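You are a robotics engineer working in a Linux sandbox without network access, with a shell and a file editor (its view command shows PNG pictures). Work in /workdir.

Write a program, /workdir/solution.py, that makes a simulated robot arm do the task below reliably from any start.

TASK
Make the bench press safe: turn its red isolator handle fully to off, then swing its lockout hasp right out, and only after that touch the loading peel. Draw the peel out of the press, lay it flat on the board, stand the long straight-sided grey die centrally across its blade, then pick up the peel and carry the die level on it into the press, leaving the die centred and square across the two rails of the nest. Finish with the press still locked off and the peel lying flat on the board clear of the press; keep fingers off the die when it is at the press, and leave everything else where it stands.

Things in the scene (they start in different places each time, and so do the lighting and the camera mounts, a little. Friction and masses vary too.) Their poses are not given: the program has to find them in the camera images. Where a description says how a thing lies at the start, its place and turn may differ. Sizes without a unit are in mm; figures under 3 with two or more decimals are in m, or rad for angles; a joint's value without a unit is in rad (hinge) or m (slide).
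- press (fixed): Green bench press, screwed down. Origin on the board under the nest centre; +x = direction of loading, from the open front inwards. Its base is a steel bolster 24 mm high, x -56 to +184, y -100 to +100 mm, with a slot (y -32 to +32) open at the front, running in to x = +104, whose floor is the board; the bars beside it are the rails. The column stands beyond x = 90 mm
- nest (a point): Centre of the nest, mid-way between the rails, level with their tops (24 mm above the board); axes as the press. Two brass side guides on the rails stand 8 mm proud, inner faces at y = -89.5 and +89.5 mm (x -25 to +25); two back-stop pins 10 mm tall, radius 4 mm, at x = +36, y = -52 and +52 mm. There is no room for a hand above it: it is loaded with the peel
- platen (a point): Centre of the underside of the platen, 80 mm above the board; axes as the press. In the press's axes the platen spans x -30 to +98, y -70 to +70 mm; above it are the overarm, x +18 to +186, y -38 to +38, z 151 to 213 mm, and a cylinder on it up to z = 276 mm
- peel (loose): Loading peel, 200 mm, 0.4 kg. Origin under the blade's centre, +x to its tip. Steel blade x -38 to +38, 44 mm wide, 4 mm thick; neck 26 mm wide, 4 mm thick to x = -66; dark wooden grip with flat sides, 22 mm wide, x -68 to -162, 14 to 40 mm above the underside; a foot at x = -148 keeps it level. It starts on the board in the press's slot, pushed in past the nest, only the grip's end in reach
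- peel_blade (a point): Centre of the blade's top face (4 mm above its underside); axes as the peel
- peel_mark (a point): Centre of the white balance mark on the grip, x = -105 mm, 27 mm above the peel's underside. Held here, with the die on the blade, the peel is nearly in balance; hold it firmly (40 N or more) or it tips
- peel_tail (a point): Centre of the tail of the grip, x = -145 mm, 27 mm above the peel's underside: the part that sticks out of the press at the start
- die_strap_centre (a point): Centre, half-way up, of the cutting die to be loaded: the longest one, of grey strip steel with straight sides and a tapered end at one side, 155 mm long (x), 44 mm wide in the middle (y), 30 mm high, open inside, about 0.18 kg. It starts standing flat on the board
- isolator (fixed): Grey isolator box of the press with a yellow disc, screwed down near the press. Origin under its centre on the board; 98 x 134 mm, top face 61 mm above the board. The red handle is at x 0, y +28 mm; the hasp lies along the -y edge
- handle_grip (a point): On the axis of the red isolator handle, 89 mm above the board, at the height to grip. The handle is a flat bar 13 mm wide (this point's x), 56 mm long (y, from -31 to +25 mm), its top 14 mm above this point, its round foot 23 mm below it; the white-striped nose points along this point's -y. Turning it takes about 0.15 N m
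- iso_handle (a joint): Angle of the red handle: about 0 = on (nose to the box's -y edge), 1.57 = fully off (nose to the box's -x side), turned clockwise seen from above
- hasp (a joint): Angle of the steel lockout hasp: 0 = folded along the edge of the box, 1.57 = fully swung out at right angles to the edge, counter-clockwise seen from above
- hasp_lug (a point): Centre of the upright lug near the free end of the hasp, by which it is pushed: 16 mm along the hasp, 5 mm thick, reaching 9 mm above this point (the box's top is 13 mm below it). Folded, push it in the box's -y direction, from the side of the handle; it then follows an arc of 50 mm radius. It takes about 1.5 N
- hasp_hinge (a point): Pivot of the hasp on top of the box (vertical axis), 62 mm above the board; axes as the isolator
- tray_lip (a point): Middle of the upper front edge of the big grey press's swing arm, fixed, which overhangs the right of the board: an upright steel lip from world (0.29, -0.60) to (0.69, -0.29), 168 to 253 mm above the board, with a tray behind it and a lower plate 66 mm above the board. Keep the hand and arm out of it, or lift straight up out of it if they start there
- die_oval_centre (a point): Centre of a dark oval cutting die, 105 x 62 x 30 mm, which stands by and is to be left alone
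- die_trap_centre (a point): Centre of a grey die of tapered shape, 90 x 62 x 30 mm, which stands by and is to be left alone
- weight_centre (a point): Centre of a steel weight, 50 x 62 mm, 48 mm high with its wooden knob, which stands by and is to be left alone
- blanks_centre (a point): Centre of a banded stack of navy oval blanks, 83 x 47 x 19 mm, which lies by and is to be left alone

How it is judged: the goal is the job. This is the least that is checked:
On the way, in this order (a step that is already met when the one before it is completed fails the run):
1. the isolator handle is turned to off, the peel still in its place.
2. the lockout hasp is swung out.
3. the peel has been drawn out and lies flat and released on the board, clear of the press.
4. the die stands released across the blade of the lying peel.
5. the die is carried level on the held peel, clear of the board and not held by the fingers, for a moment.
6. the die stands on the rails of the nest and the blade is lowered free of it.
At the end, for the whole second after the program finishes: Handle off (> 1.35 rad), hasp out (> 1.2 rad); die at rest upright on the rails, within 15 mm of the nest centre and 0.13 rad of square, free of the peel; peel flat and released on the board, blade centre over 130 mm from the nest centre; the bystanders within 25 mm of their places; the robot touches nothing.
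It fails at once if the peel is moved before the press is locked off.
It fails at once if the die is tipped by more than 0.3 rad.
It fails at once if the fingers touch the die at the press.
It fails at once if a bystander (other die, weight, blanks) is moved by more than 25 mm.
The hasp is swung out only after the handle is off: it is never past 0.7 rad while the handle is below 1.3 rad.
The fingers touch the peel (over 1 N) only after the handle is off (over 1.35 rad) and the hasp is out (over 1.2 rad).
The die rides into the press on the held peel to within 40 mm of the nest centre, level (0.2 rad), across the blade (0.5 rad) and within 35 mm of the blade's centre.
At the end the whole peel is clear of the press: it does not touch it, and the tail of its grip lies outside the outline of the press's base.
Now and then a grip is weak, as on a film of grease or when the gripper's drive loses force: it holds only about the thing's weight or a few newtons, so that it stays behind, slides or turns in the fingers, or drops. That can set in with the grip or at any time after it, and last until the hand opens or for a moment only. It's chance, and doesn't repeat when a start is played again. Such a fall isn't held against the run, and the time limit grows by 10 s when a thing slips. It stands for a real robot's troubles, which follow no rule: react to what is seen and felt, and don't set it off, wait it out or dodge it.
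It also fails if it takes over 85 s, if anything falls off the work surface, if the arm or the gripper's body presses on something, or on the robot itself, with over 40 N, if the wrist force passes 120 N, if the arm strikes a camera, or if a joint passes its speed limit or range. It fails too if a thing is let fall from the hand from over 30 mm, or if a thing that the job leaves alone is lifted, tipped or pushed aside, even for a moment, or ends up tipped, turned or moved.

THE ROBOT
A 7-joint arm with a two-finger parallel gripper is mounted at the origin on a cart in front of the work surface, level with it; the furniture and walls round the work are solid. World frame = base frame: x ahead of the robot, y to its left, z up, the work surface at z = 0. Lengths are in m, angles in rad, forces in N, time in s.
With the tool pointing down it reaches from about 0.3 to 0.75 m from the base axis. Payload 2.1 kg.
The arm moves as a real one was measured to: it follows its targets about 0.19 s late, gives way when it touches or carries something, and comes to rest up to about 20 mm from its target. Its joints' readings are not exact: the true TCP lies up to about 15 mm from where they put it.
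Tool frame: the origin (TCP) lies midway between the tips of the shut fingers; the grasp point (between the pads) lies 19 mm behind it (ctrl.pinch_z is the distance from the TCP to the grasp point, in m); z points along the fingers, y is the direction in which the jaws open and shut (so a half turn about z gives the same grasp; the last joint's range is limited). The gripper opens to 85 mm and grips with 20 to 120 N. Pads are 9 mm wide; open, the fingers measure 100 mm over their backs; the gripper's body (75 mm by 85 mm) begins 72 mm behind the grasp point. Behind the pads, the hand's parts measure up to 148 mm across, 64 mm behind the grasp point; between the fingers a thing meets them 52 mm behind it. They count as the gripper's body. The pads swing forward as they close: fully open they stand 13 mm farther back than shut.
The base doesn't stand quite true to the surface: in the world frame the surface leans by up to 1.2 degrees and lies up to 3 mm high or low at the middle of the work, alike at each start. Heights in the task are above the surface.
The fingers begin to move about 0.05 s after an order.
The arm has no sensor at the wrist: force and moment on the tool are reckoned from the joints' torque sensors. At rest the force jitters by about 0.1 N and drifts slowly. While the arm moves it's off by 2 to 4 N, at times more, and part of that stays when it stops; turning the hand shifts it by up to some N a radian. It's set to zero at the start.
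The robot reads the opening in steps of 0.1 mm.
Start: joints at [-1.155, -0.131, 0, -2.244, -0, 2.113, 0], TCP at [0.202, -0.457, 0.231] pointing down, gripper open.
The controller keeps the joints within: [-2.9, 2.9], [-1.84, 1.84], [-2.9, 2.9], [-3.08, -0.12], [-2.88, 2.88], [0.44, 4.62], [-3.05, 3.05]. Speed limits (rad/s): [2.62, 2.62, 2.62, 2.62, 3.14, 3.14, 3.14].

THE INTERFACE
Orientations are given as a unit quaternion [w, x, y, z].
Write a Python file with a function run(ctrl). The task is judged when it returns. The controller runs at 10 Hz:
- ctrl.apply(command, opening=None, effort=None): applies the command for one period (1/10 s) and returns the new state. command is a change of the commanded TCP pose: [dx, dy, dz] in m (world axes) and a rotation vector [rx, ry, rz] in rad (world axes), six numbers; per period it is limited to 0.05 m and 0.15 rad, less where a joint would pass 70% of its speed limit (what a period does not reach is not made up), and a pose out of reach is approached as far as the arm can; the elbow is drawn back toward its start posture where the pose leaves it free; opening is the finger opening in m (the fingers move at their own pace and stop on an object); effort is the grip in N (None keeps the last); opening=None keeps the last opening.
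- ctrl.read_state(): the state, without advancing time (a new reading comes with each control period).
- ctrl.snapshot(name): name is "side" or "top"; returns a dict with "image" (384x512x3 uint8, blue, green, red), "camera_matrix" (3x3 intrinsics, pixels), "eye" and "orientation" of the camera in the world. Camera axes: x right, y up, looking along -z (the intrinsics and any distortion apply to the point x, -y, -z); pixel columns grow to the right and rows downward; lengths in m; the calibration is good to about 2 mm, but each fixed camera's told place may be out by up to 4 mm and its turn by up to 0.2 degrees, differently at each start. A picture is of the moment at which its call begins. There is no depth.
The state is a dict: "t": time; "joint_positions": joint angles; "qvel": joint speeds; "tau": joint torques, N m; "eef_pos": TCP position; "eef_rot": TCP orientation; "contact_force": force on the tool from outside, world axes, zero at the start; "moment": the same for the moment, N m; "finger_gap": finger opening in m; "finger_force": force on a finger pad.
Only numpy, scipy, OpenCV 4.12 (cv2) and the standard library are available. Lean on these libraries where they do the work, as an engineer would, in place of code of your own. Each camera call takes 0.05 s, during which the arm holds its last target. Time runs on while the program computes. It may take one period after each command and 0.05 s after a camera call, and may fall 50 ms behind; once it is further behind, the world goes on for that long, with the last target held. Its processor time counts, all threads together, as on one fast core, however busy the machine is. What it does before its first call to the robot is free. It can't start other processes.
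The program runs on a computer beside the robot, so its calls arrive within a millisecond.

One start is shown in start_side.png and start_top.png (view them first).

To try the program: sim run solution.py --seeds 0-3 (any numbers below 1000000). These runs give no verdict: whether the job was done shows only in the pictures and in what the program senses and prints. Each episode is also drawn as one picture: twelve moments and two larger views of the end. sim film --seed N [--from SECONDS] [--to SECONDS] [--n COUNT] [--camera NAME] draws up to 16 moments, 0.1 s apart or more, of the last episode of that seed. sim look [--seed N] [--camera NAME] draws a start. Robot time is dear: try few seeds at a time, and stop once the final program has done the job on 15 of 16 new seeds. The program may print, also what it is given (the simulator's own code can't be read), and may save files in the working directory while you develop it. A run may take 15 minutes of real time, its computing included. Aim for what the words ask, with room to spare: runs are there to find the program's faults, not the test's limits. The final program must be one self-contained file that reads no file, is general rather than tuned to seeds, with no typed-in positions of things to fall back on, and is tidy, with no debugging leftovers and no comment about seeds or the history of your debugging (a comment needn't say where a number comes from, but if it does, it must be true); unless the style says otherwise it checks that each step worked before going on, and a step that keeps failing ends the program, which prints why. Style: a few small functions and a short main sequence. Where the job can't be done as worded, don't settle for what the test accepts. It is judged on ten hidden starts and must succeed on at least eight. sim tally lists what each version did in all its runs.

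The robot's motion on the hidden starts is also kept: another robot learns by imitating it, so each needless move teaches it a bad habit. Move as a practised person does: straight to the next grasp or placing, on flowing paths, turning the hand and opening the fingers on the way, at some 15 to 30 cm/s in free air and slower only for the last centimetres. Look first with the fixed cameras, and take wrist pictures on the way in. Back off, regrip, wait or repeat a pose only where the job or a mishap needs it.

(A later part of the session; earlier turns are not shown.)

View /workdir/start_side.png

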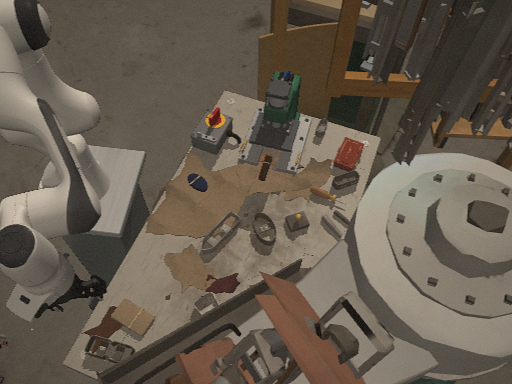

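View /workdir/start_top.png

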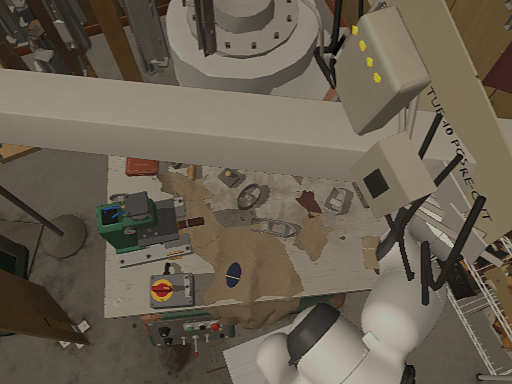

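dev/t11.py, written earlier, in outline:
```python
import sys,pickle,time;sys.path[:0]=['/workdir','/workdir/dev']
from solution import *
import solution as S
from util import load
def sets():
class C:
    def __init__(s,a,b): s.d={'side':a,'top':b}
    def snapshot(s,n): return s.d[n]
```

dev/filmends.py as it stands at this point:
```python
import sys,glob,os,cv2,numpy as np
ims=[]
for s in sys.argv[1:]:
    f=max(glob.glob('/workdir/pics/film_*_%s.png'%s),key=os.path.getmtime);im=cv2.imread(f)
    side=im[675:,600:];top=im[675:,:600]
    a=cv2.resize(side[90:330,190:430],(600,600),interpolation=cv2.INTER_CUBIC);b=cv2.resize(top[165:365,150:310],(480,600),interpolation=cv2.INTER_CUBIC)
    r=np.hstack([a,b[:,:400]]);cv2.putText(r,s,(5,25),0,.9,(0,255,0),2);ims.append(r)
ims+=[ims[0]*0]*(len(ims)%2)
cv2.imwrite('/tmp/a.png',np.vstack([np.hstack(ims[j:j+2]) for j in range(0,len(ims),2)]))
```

Call bash:
```json
{"restart": true}
```

```bash
cd /workdir && md5sum solution.py dev/v15.py dev/v16.py dev/v19.py; diff dev/v19.py solution.py; timeout 30 sim tally | tail -7
```

```text
3dffb07c6bd4682bb1ff0748295983af  solution.py
4a3b5daa7908e349901ba461e5bb4ac8  dev/v15.py
eae7dfb2ba173e92faca6b1443dae99d  dev/v16.py
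7f3580b91ae54f14da498a949bf8e2fa  dev/v19.py
305c305
< def scan(views, model, cell=0.004):
---
> def scan(views, model, zone=lambda centres: True, cell=0.004):
311,312c311,312
<     centres = grid(xs[half:-half], ys[half:-half])
<     reachable, found = np.linalg.norm(centres, axis=1) < REACH, []
---
>     centres = grid(xs[half:-half], ys[half:-half], [0])
>     possible, found = (np.linalg.norm(centres, axis=1) < REACH) & zone(centres), []
316,317c316,317
<         peaks = np.flatnonzero((response == cv2.dilate(response, np.ones((5, 5)))).ravel() & reachable)
<         found += [(response.flat[i], *centres[i], 0, yaw) for i in peaks[response.flat[peaks].argsort()[-5:]]]
---
>         peaks = np.flatnonzero((response == cv2.dilate(response, np.ones((5, 5)))).ravel() & possible)
>         found += [(response.flat[i], *centres[i], yaw) for i in peaks[response.flat[peaks].argsort()[-5:]]]
321c321
<     return refine(pairs(views, model), max(fits, key=lambda fit: fit[0])[1])
---
>     return refine(pairs(views, model), max(fits, key=lambda fit: fit[0])[1]) if fits else (0, mm())
version 14, dev/rec.py: 4 runs, on seeds 1,10,18,106; peak wrist force 14 N, highest fall 10 mm, largest shift of a thing to be left alone 0 mm
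version 15, solution.py: 8 runs, on seeds 300-307; peak wrist force 14 N, highest fall 0 mm, largest shift of a thing to be left alone 0 mm
version 16, solution.py: 7 runs, on seeds 304,413,427,500-503; peak wrist force 16 N, highest fall 2 mm, largest shift of a thing to be left alone 9 mm
version 17, dev/grab4.py: 5 runs, on seeds 304,413,427,500-501; peak wrist force 0 N, highest fall 0 mm, largest shift of a thing to be left alone 0 mm
version 18, solution.py: 2 runs, on seeds 500-501; peak wrist force 13 N, highest fall 0 mm, largest shift of a thing to be left alone 0 mm
version 19, solution.py: 4 runs, on seeds 600-603; peak wrist force 62 N, highest fall 0 mm, largest shift of a thing to be left alone 0 mm
The program as it stands hasn't run.
```

```bash
cd /workdir && cp dev/v19.py solution.py && md5sum solution.py && cat > dev/t38.py <<'E'
import sys;sys.path[:0]=['/workdir','/workdir/dev']
from t11 import *
import v15,v19
from multiprocessing import Pool
G=pickle.load(open('/workdir/dev/G2.pkl','rb'))
def job(k):
    cv2.setNumThreads(1);g=G[k];o=[]
    for m in v15,v19:
        try: o.append('ok' if np.linalg.norm((m.survey(C(g['a'],g['b'])).die-g['die'])[:2])<.015 else 'WRONG')
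        except m.Failure: o.append('stop')
    return k,*o
with Pool(2) as p: R=p.map(job,['d%d'%i for i in (41,55,69,*range(72,91))],1)
print([r for r in R if r[1:]!=('ok','ok')]);print(len(R),Counter(r[1] for r in R),Counter(r[2] for r in R))
E
(OMP_NUM_THREADS=1 timeout 170 python3 dev/t38.py > /tmp/cmp.txt 2>&1 &) ; timeout 200 sim run solution.py --seeds 604-607 2>&1 | grep -v drawn; cat /tmp/cmp.txt
```

```text
7f3580b91ae54f14da498a949bf8e2fa  solution.py
seed 604: ran (42.33 s, 1.88 s of it while the program computed)
  peaks (forces smoothed over 0.04 s; joint_speed as a share of its limit): {'wrist_N': 12.7, 'joint_speed': 0.48}
  printed:
      1.9 s  turn_handle
     10.2 s  swing_hasp
     15.3 s  draw_peel
     22.4 s  stand_die
     30.0 s  load_die
    done: the die is seen 2 mm off centre and 0.03 rad off square
seed 605: ran (41.16 s, 1.81 s of it while the program computed)
  peaks (forces smoothed over 0.04 s; joint_speed as a share of its limit): {'wrist_N': 12.27, 'joint_speed': 0.48}
  printed:
      1.8 s  turn_handle
     10.2 s  swing_hasp
     15.3 s  draw_peel
     20.7 s  stand_die
     29.5 s  load_die
    done: the die is seen 7 mm off centre and 0.03 rad off square
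seed 606: ran (42.22 s, 1.87 s of it while the program computed)
  peaks (forces smoothed over 0.04 s; joint_speed as a share of its limit): {'wrist_N': 11.97, 'joint_speed': 0.48}
  printed:
      1.9 s  turn_handle
     10.2 s  swing_hasp
     15.2 s  draw_peel
     20.8 s  stand_die
     30.0 s  load_die
    done: the die is seen 5 mm off centre and 0.01 rad off square
seed 607: ran (42.02 s, 1.87 s of it while the program computed)
  peaks (forces smoothed over 0.04 s; joint_speed as a share of its limit): {'wrist_N': 11.93, 'joint_speed': 0.44}
  printed:
      1.9 s  turn_handle
     10.4 s  swing_hasp
     15.4 s  draw_peel
     22.7 s  stand_die
     29.4 s  load_die
    done: the die is seen 2 mm off centre and 0.03 rad off square
4 run
[('d41', 'stop', 'ok'), ('d55', 'WRONG', 'ok'), ('d73', 'stop', 'ok'), ('d74', 'stop', 'WRONG'), ('d79', 'WRONG', 'ok'), ('d80', 'stop', 'ok'), ('d81', 'stop', 'stop'), ('d82', 'stop', 'stop'), ('d84', 'WRONG', 'ok'), ('d86', 'WRONG', 'stop'), ('d88', 'stop', 'ok')]
22 Counter({'ok': 11, 'stop': 7, 'WRONG': 4}) Counter({'ok': 18, 'stop': 3, 'WRONG': 1})
```

```bash
cd /workdir && timeout 210 sim run solution.py --seeds 608-611 2>&1 | egrep -v 'drawn|printed'
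```

```text
seed 608: ran (42.03 s, 1.78 s of it while the program computed)
  peaks (forces smoothed over 0.04 s; joint_speed as a share of its limit): {'wrist_N': 10.84, 'joint_speed': 0.47}
      1.8 s  turn_handle
     10.3 s  swing_hasp
     15.5 s  draw_peel
     20.9 s  stand_die
     29.8 s  load_die
    done: the die is seen 5 mm off centre and 0.04 rad off square
seed 609: ran (41.96 s, 1.81 s of it while the program computed)
  peaks (forces smoothed over 0.04 s; joint_speed as a share of its limit): {'wrist_N': 12.43, 'joint_speed': 0.5}
      1.8 s  turn_handle
     10.0 s  swing_hasp
     15.2 s  draw_peel
     20.9 s  stand_die
     29.2 s  load_die
    done: the die is seen 4 mm off centre and 0.00 rad off square
seed 610: ran (40.99 s, 1.84 s of it while the program computed)
  peaks (forces smoothed over 0.04 s; joint_speed as a share of its limit): {'wrist_N': 11.56, 'joint_speed': 0.46}
      1.8 s  turn_handle
     10.2 s  swing_hasp
     15.6 s  draw_peel
     21.1 s  stand_die
     28.5 s  load_die
    done: the die is seen 4 mm off centre and 0.01 rad off square
seed 611: ran (41.02 s, 1.77 s of it while the program computed)
  peaks (forces smoothed over 0.04 s; joint_speed as a share of its limit): {'wrist_N': 10.91, 'joint_speed': 0.45}
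      1.8 s  turn_handle
     10.2 s  swing_hasp
     15.3 s  draw_peel
     21.1 s  stand_die
     28.6 s  load_die
    done: the die is seen 4 mm off centre and 0.06 rad off square
4 run
```

```bash
cd /workdir && timeout 210 sim run solution.py --seeds 612-615 2>&1 | egrep -v 'drawn|printed'; timeout 20 sim tally | tail -2; md5sum solution.py; grep -nE 'print\(|open\(|seed|pickle|TODO' solution.py; timeout 30 python3 dev/filmends.py $(seq 601 615) && python3 -c "
import cv2;im=cv2.imread('/tmp/a.png');h=im.shape[0]//2
cv2.imwrite('/tmp/end1.png',im[:h]);cv2.imwrite('/tmp/end2.png',im[h:])"
```

View /tmp/end1.png

View /tmp/end2.png

```text
seed 612: ran (41.29 s, 1.84 s of it while the program computed)
  peaks (forces smoothed over 0.04 s; joint_speed as a share of its limit): {'wrist_N': 11.7, 'joint_speed': 0.45}
      1.8 s  turn_handle
     10.2 s  swing_hasp
     15.5 s  draw_peel
     20.8 s  stand_die
     29.0 s  load_die
    done: the die is seen 4 mm off centre and 0.01 rad off square
seed 613: ran (41.52 s, 1.77 s of it while the program computed)
  peaks (forces smoothed over 0.04 s; joint_speed as a share of its limit): {'wrist_N': 12.38, 'joint_speed': 0.44}
      1.8 s  turn_handle
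     10.2 s  swing_hasp
     15.6 s  draw_peel
     20.9 s  stand_die
     29.4 s  load_die
    done: the die is seen 3 mm off centre and 0.02 rad off square
seed 614: ran (41.98 s, 1.83 s of it while the program computed)
  peaks (forces smoothed over 0.04 s; joint_speed as a share of its limit): {'wrist_N': 11.61, 'joint_speed': 0.48}
      1.8 s  turn_handle
     10.2 s  swing_hasp
     15.5 s  draw_peel
     21.2 s  stand_die
     29.6 s  load_die
    done: the die is seen 2 mm off centre and 0.08 rad off square
seed 615: ran (41.4 s, 1.85 s of it while the program computed)
  peaks (forces smoothed over 0.04 s; joint_speed as a share of its limit): {'wrist_N': 11.19, 'joint_speed': 0.44}
      1.8 s  turn_handle
     10.1 s  swing_hasp
     15.2 s  draw_peel
     20.3 s  stand_die
     28.4 s  load_die
    done: the die is seen 4 mm off centre and 0.01 rad off square
4 run
version 18, solution.py: 2 runs, on seeds 500-501; peak wrist force 13 N, highest fall 0 mm, largest shift of a thing to be left alone 0 mm
version 19, solution.py as it stands: 16 runs, on seeds 600-615; peak wrist force 62 N, highest fall 1 mm, largest shift of a thing to be left alone 0 mm
7f3580b91ae54f14da498a949bf8e2fa  solution.py
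928:            print(f"{arm.state['t']:5.1f} s  {step.__name__}")
931:        print(f"done: the die is seen {np.hypot(x, y) / MM:.0f} mm off centre and {abs(yaw):.2f} rad off square")
933:        print("stopped:", reason)
```

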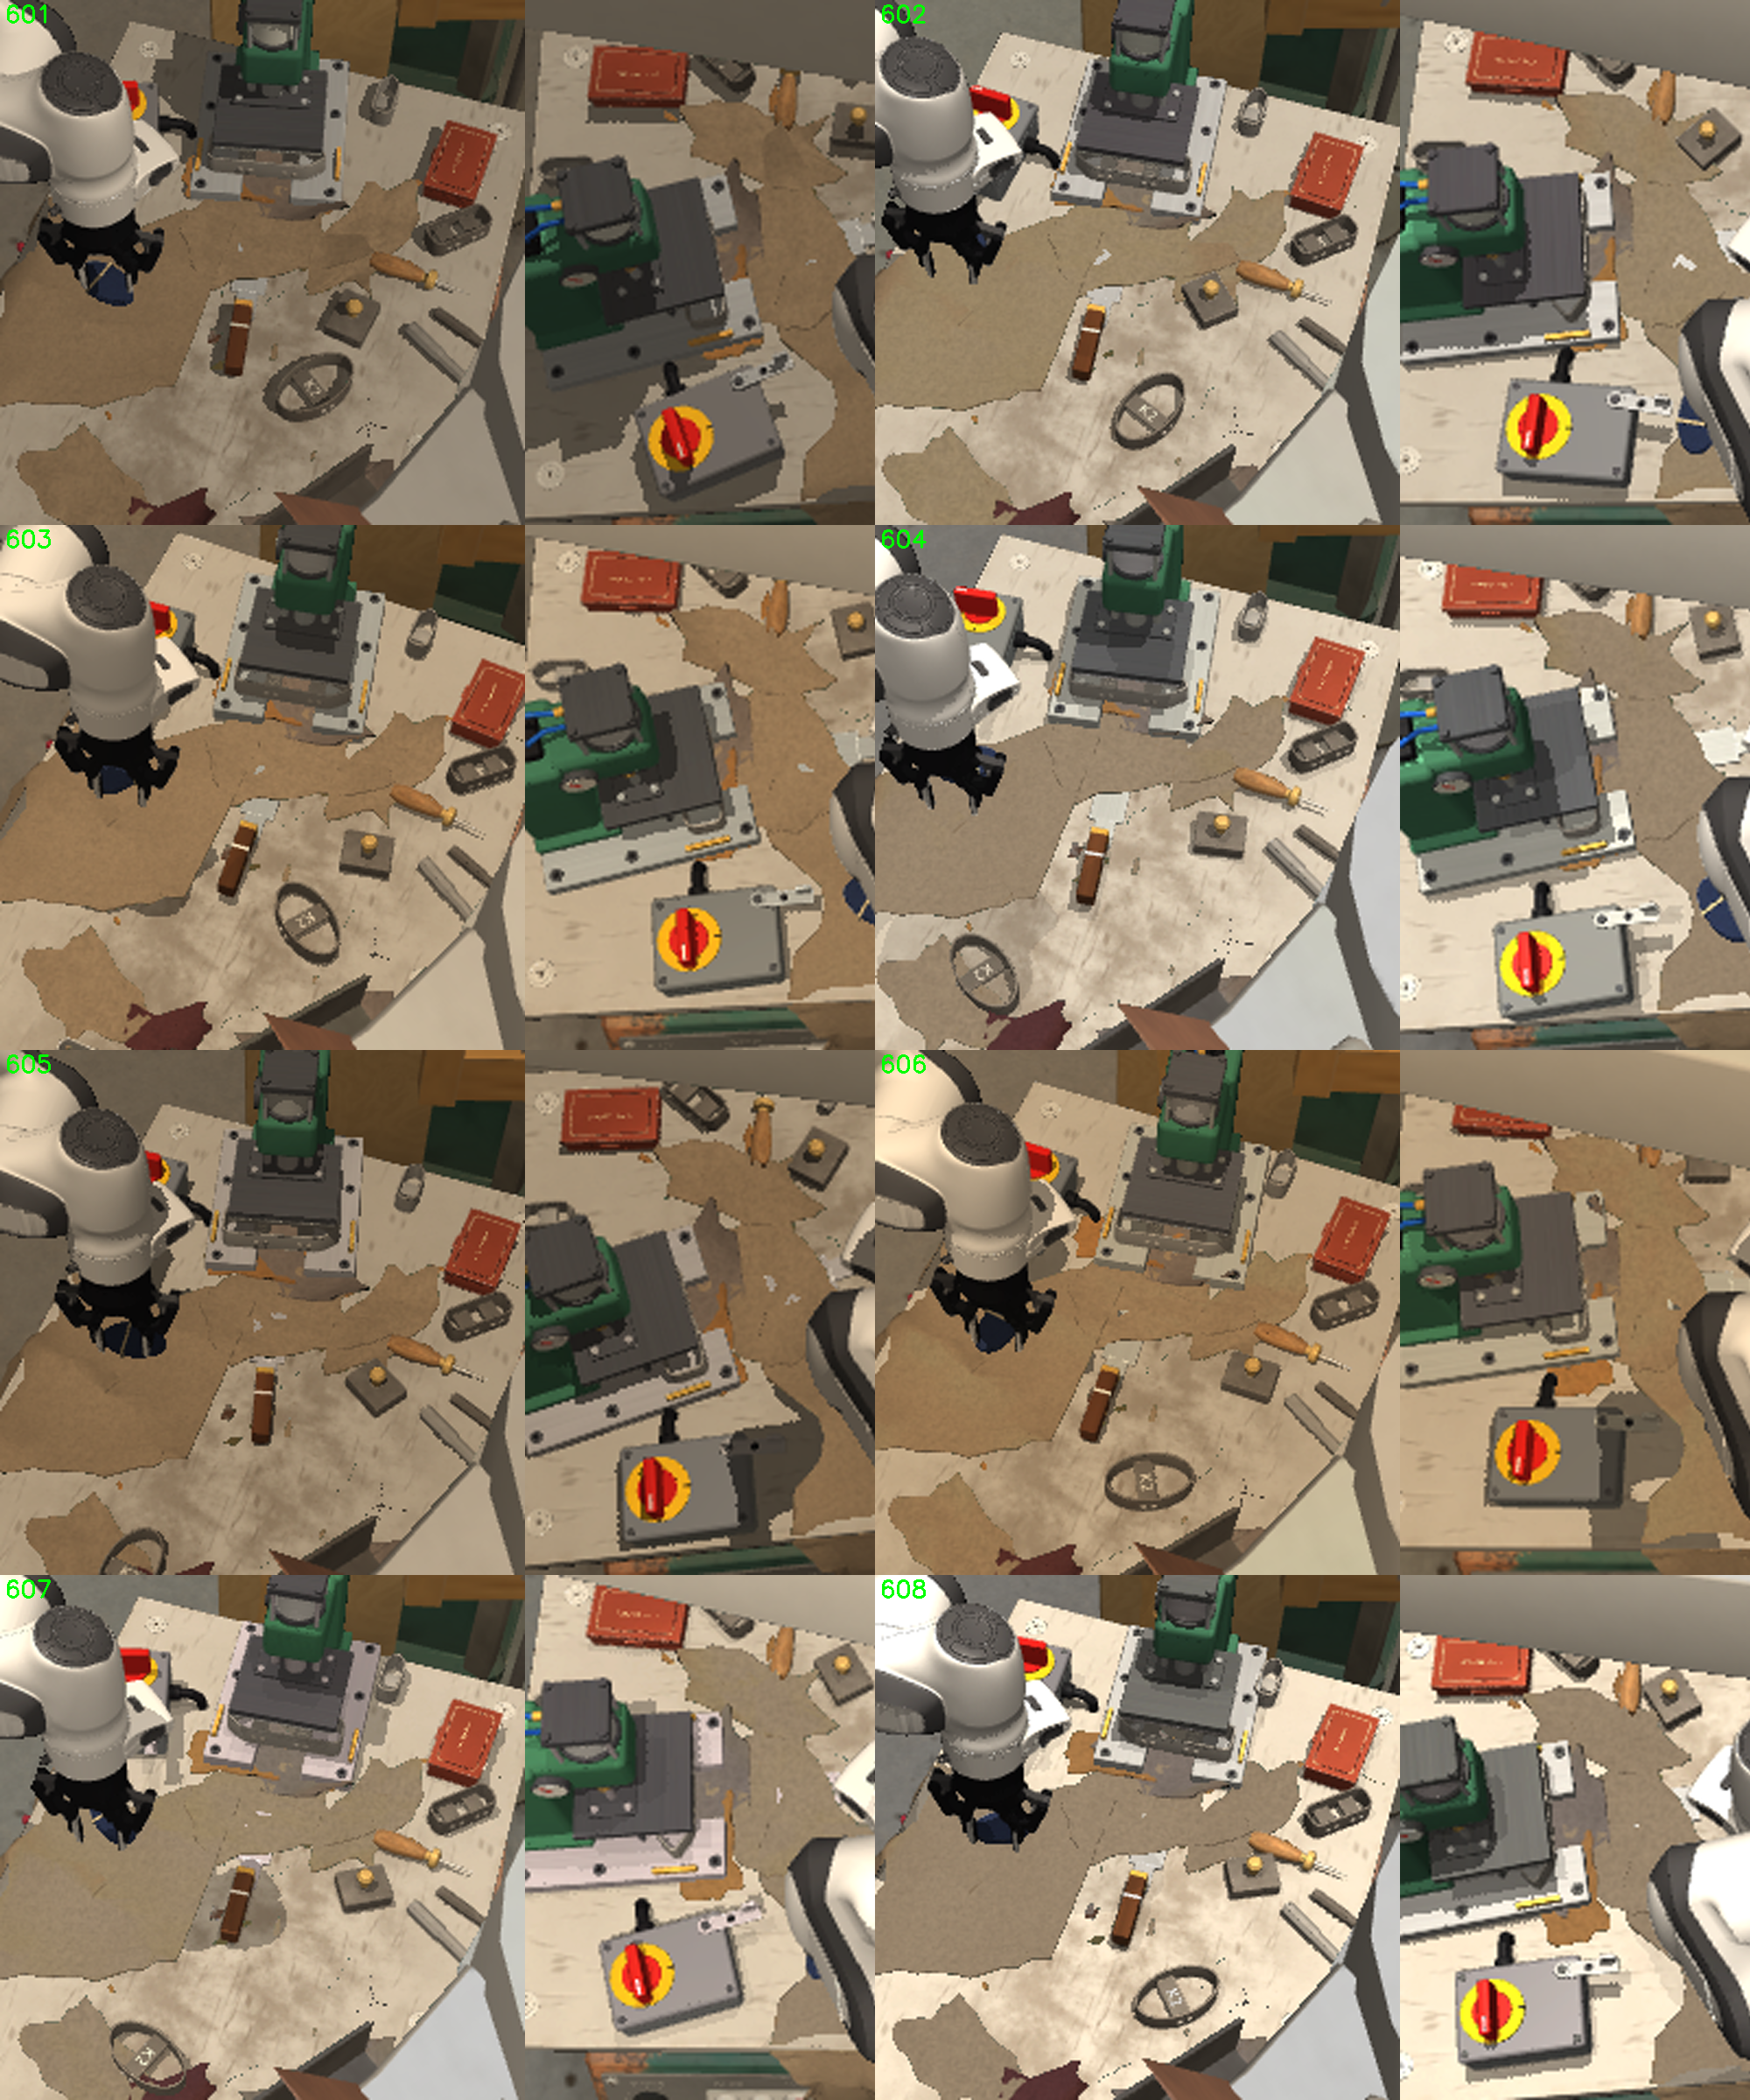

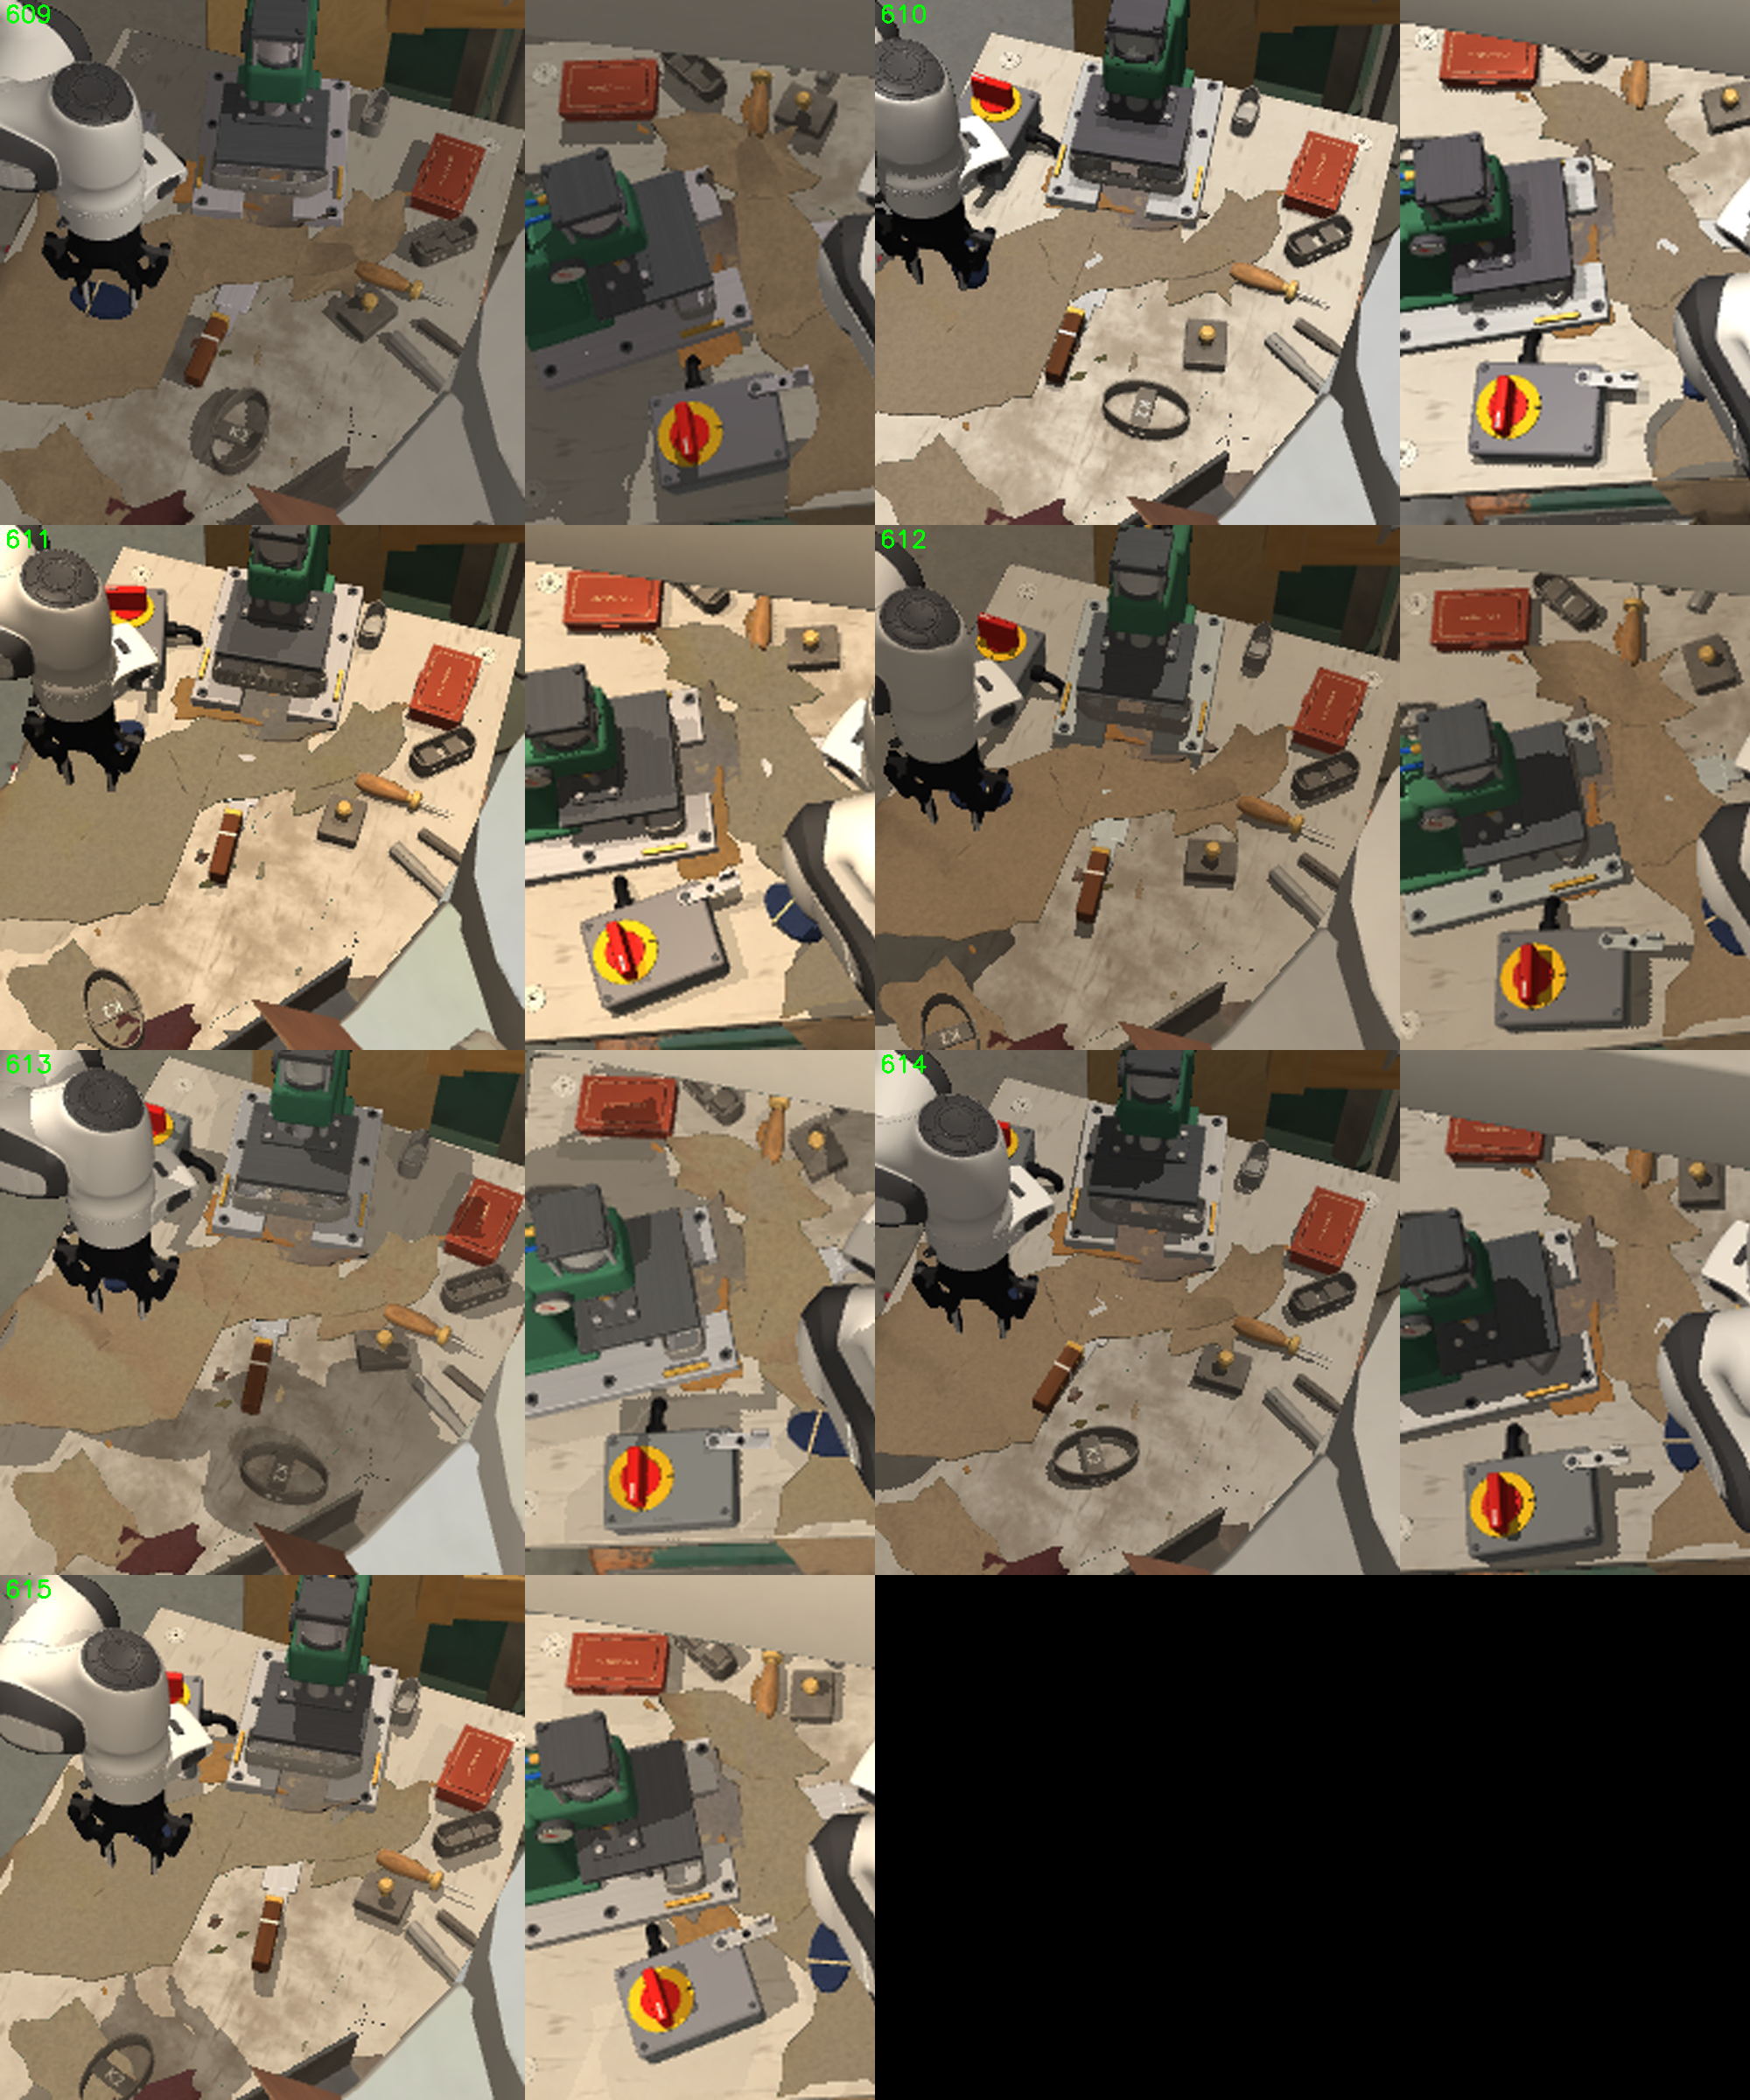

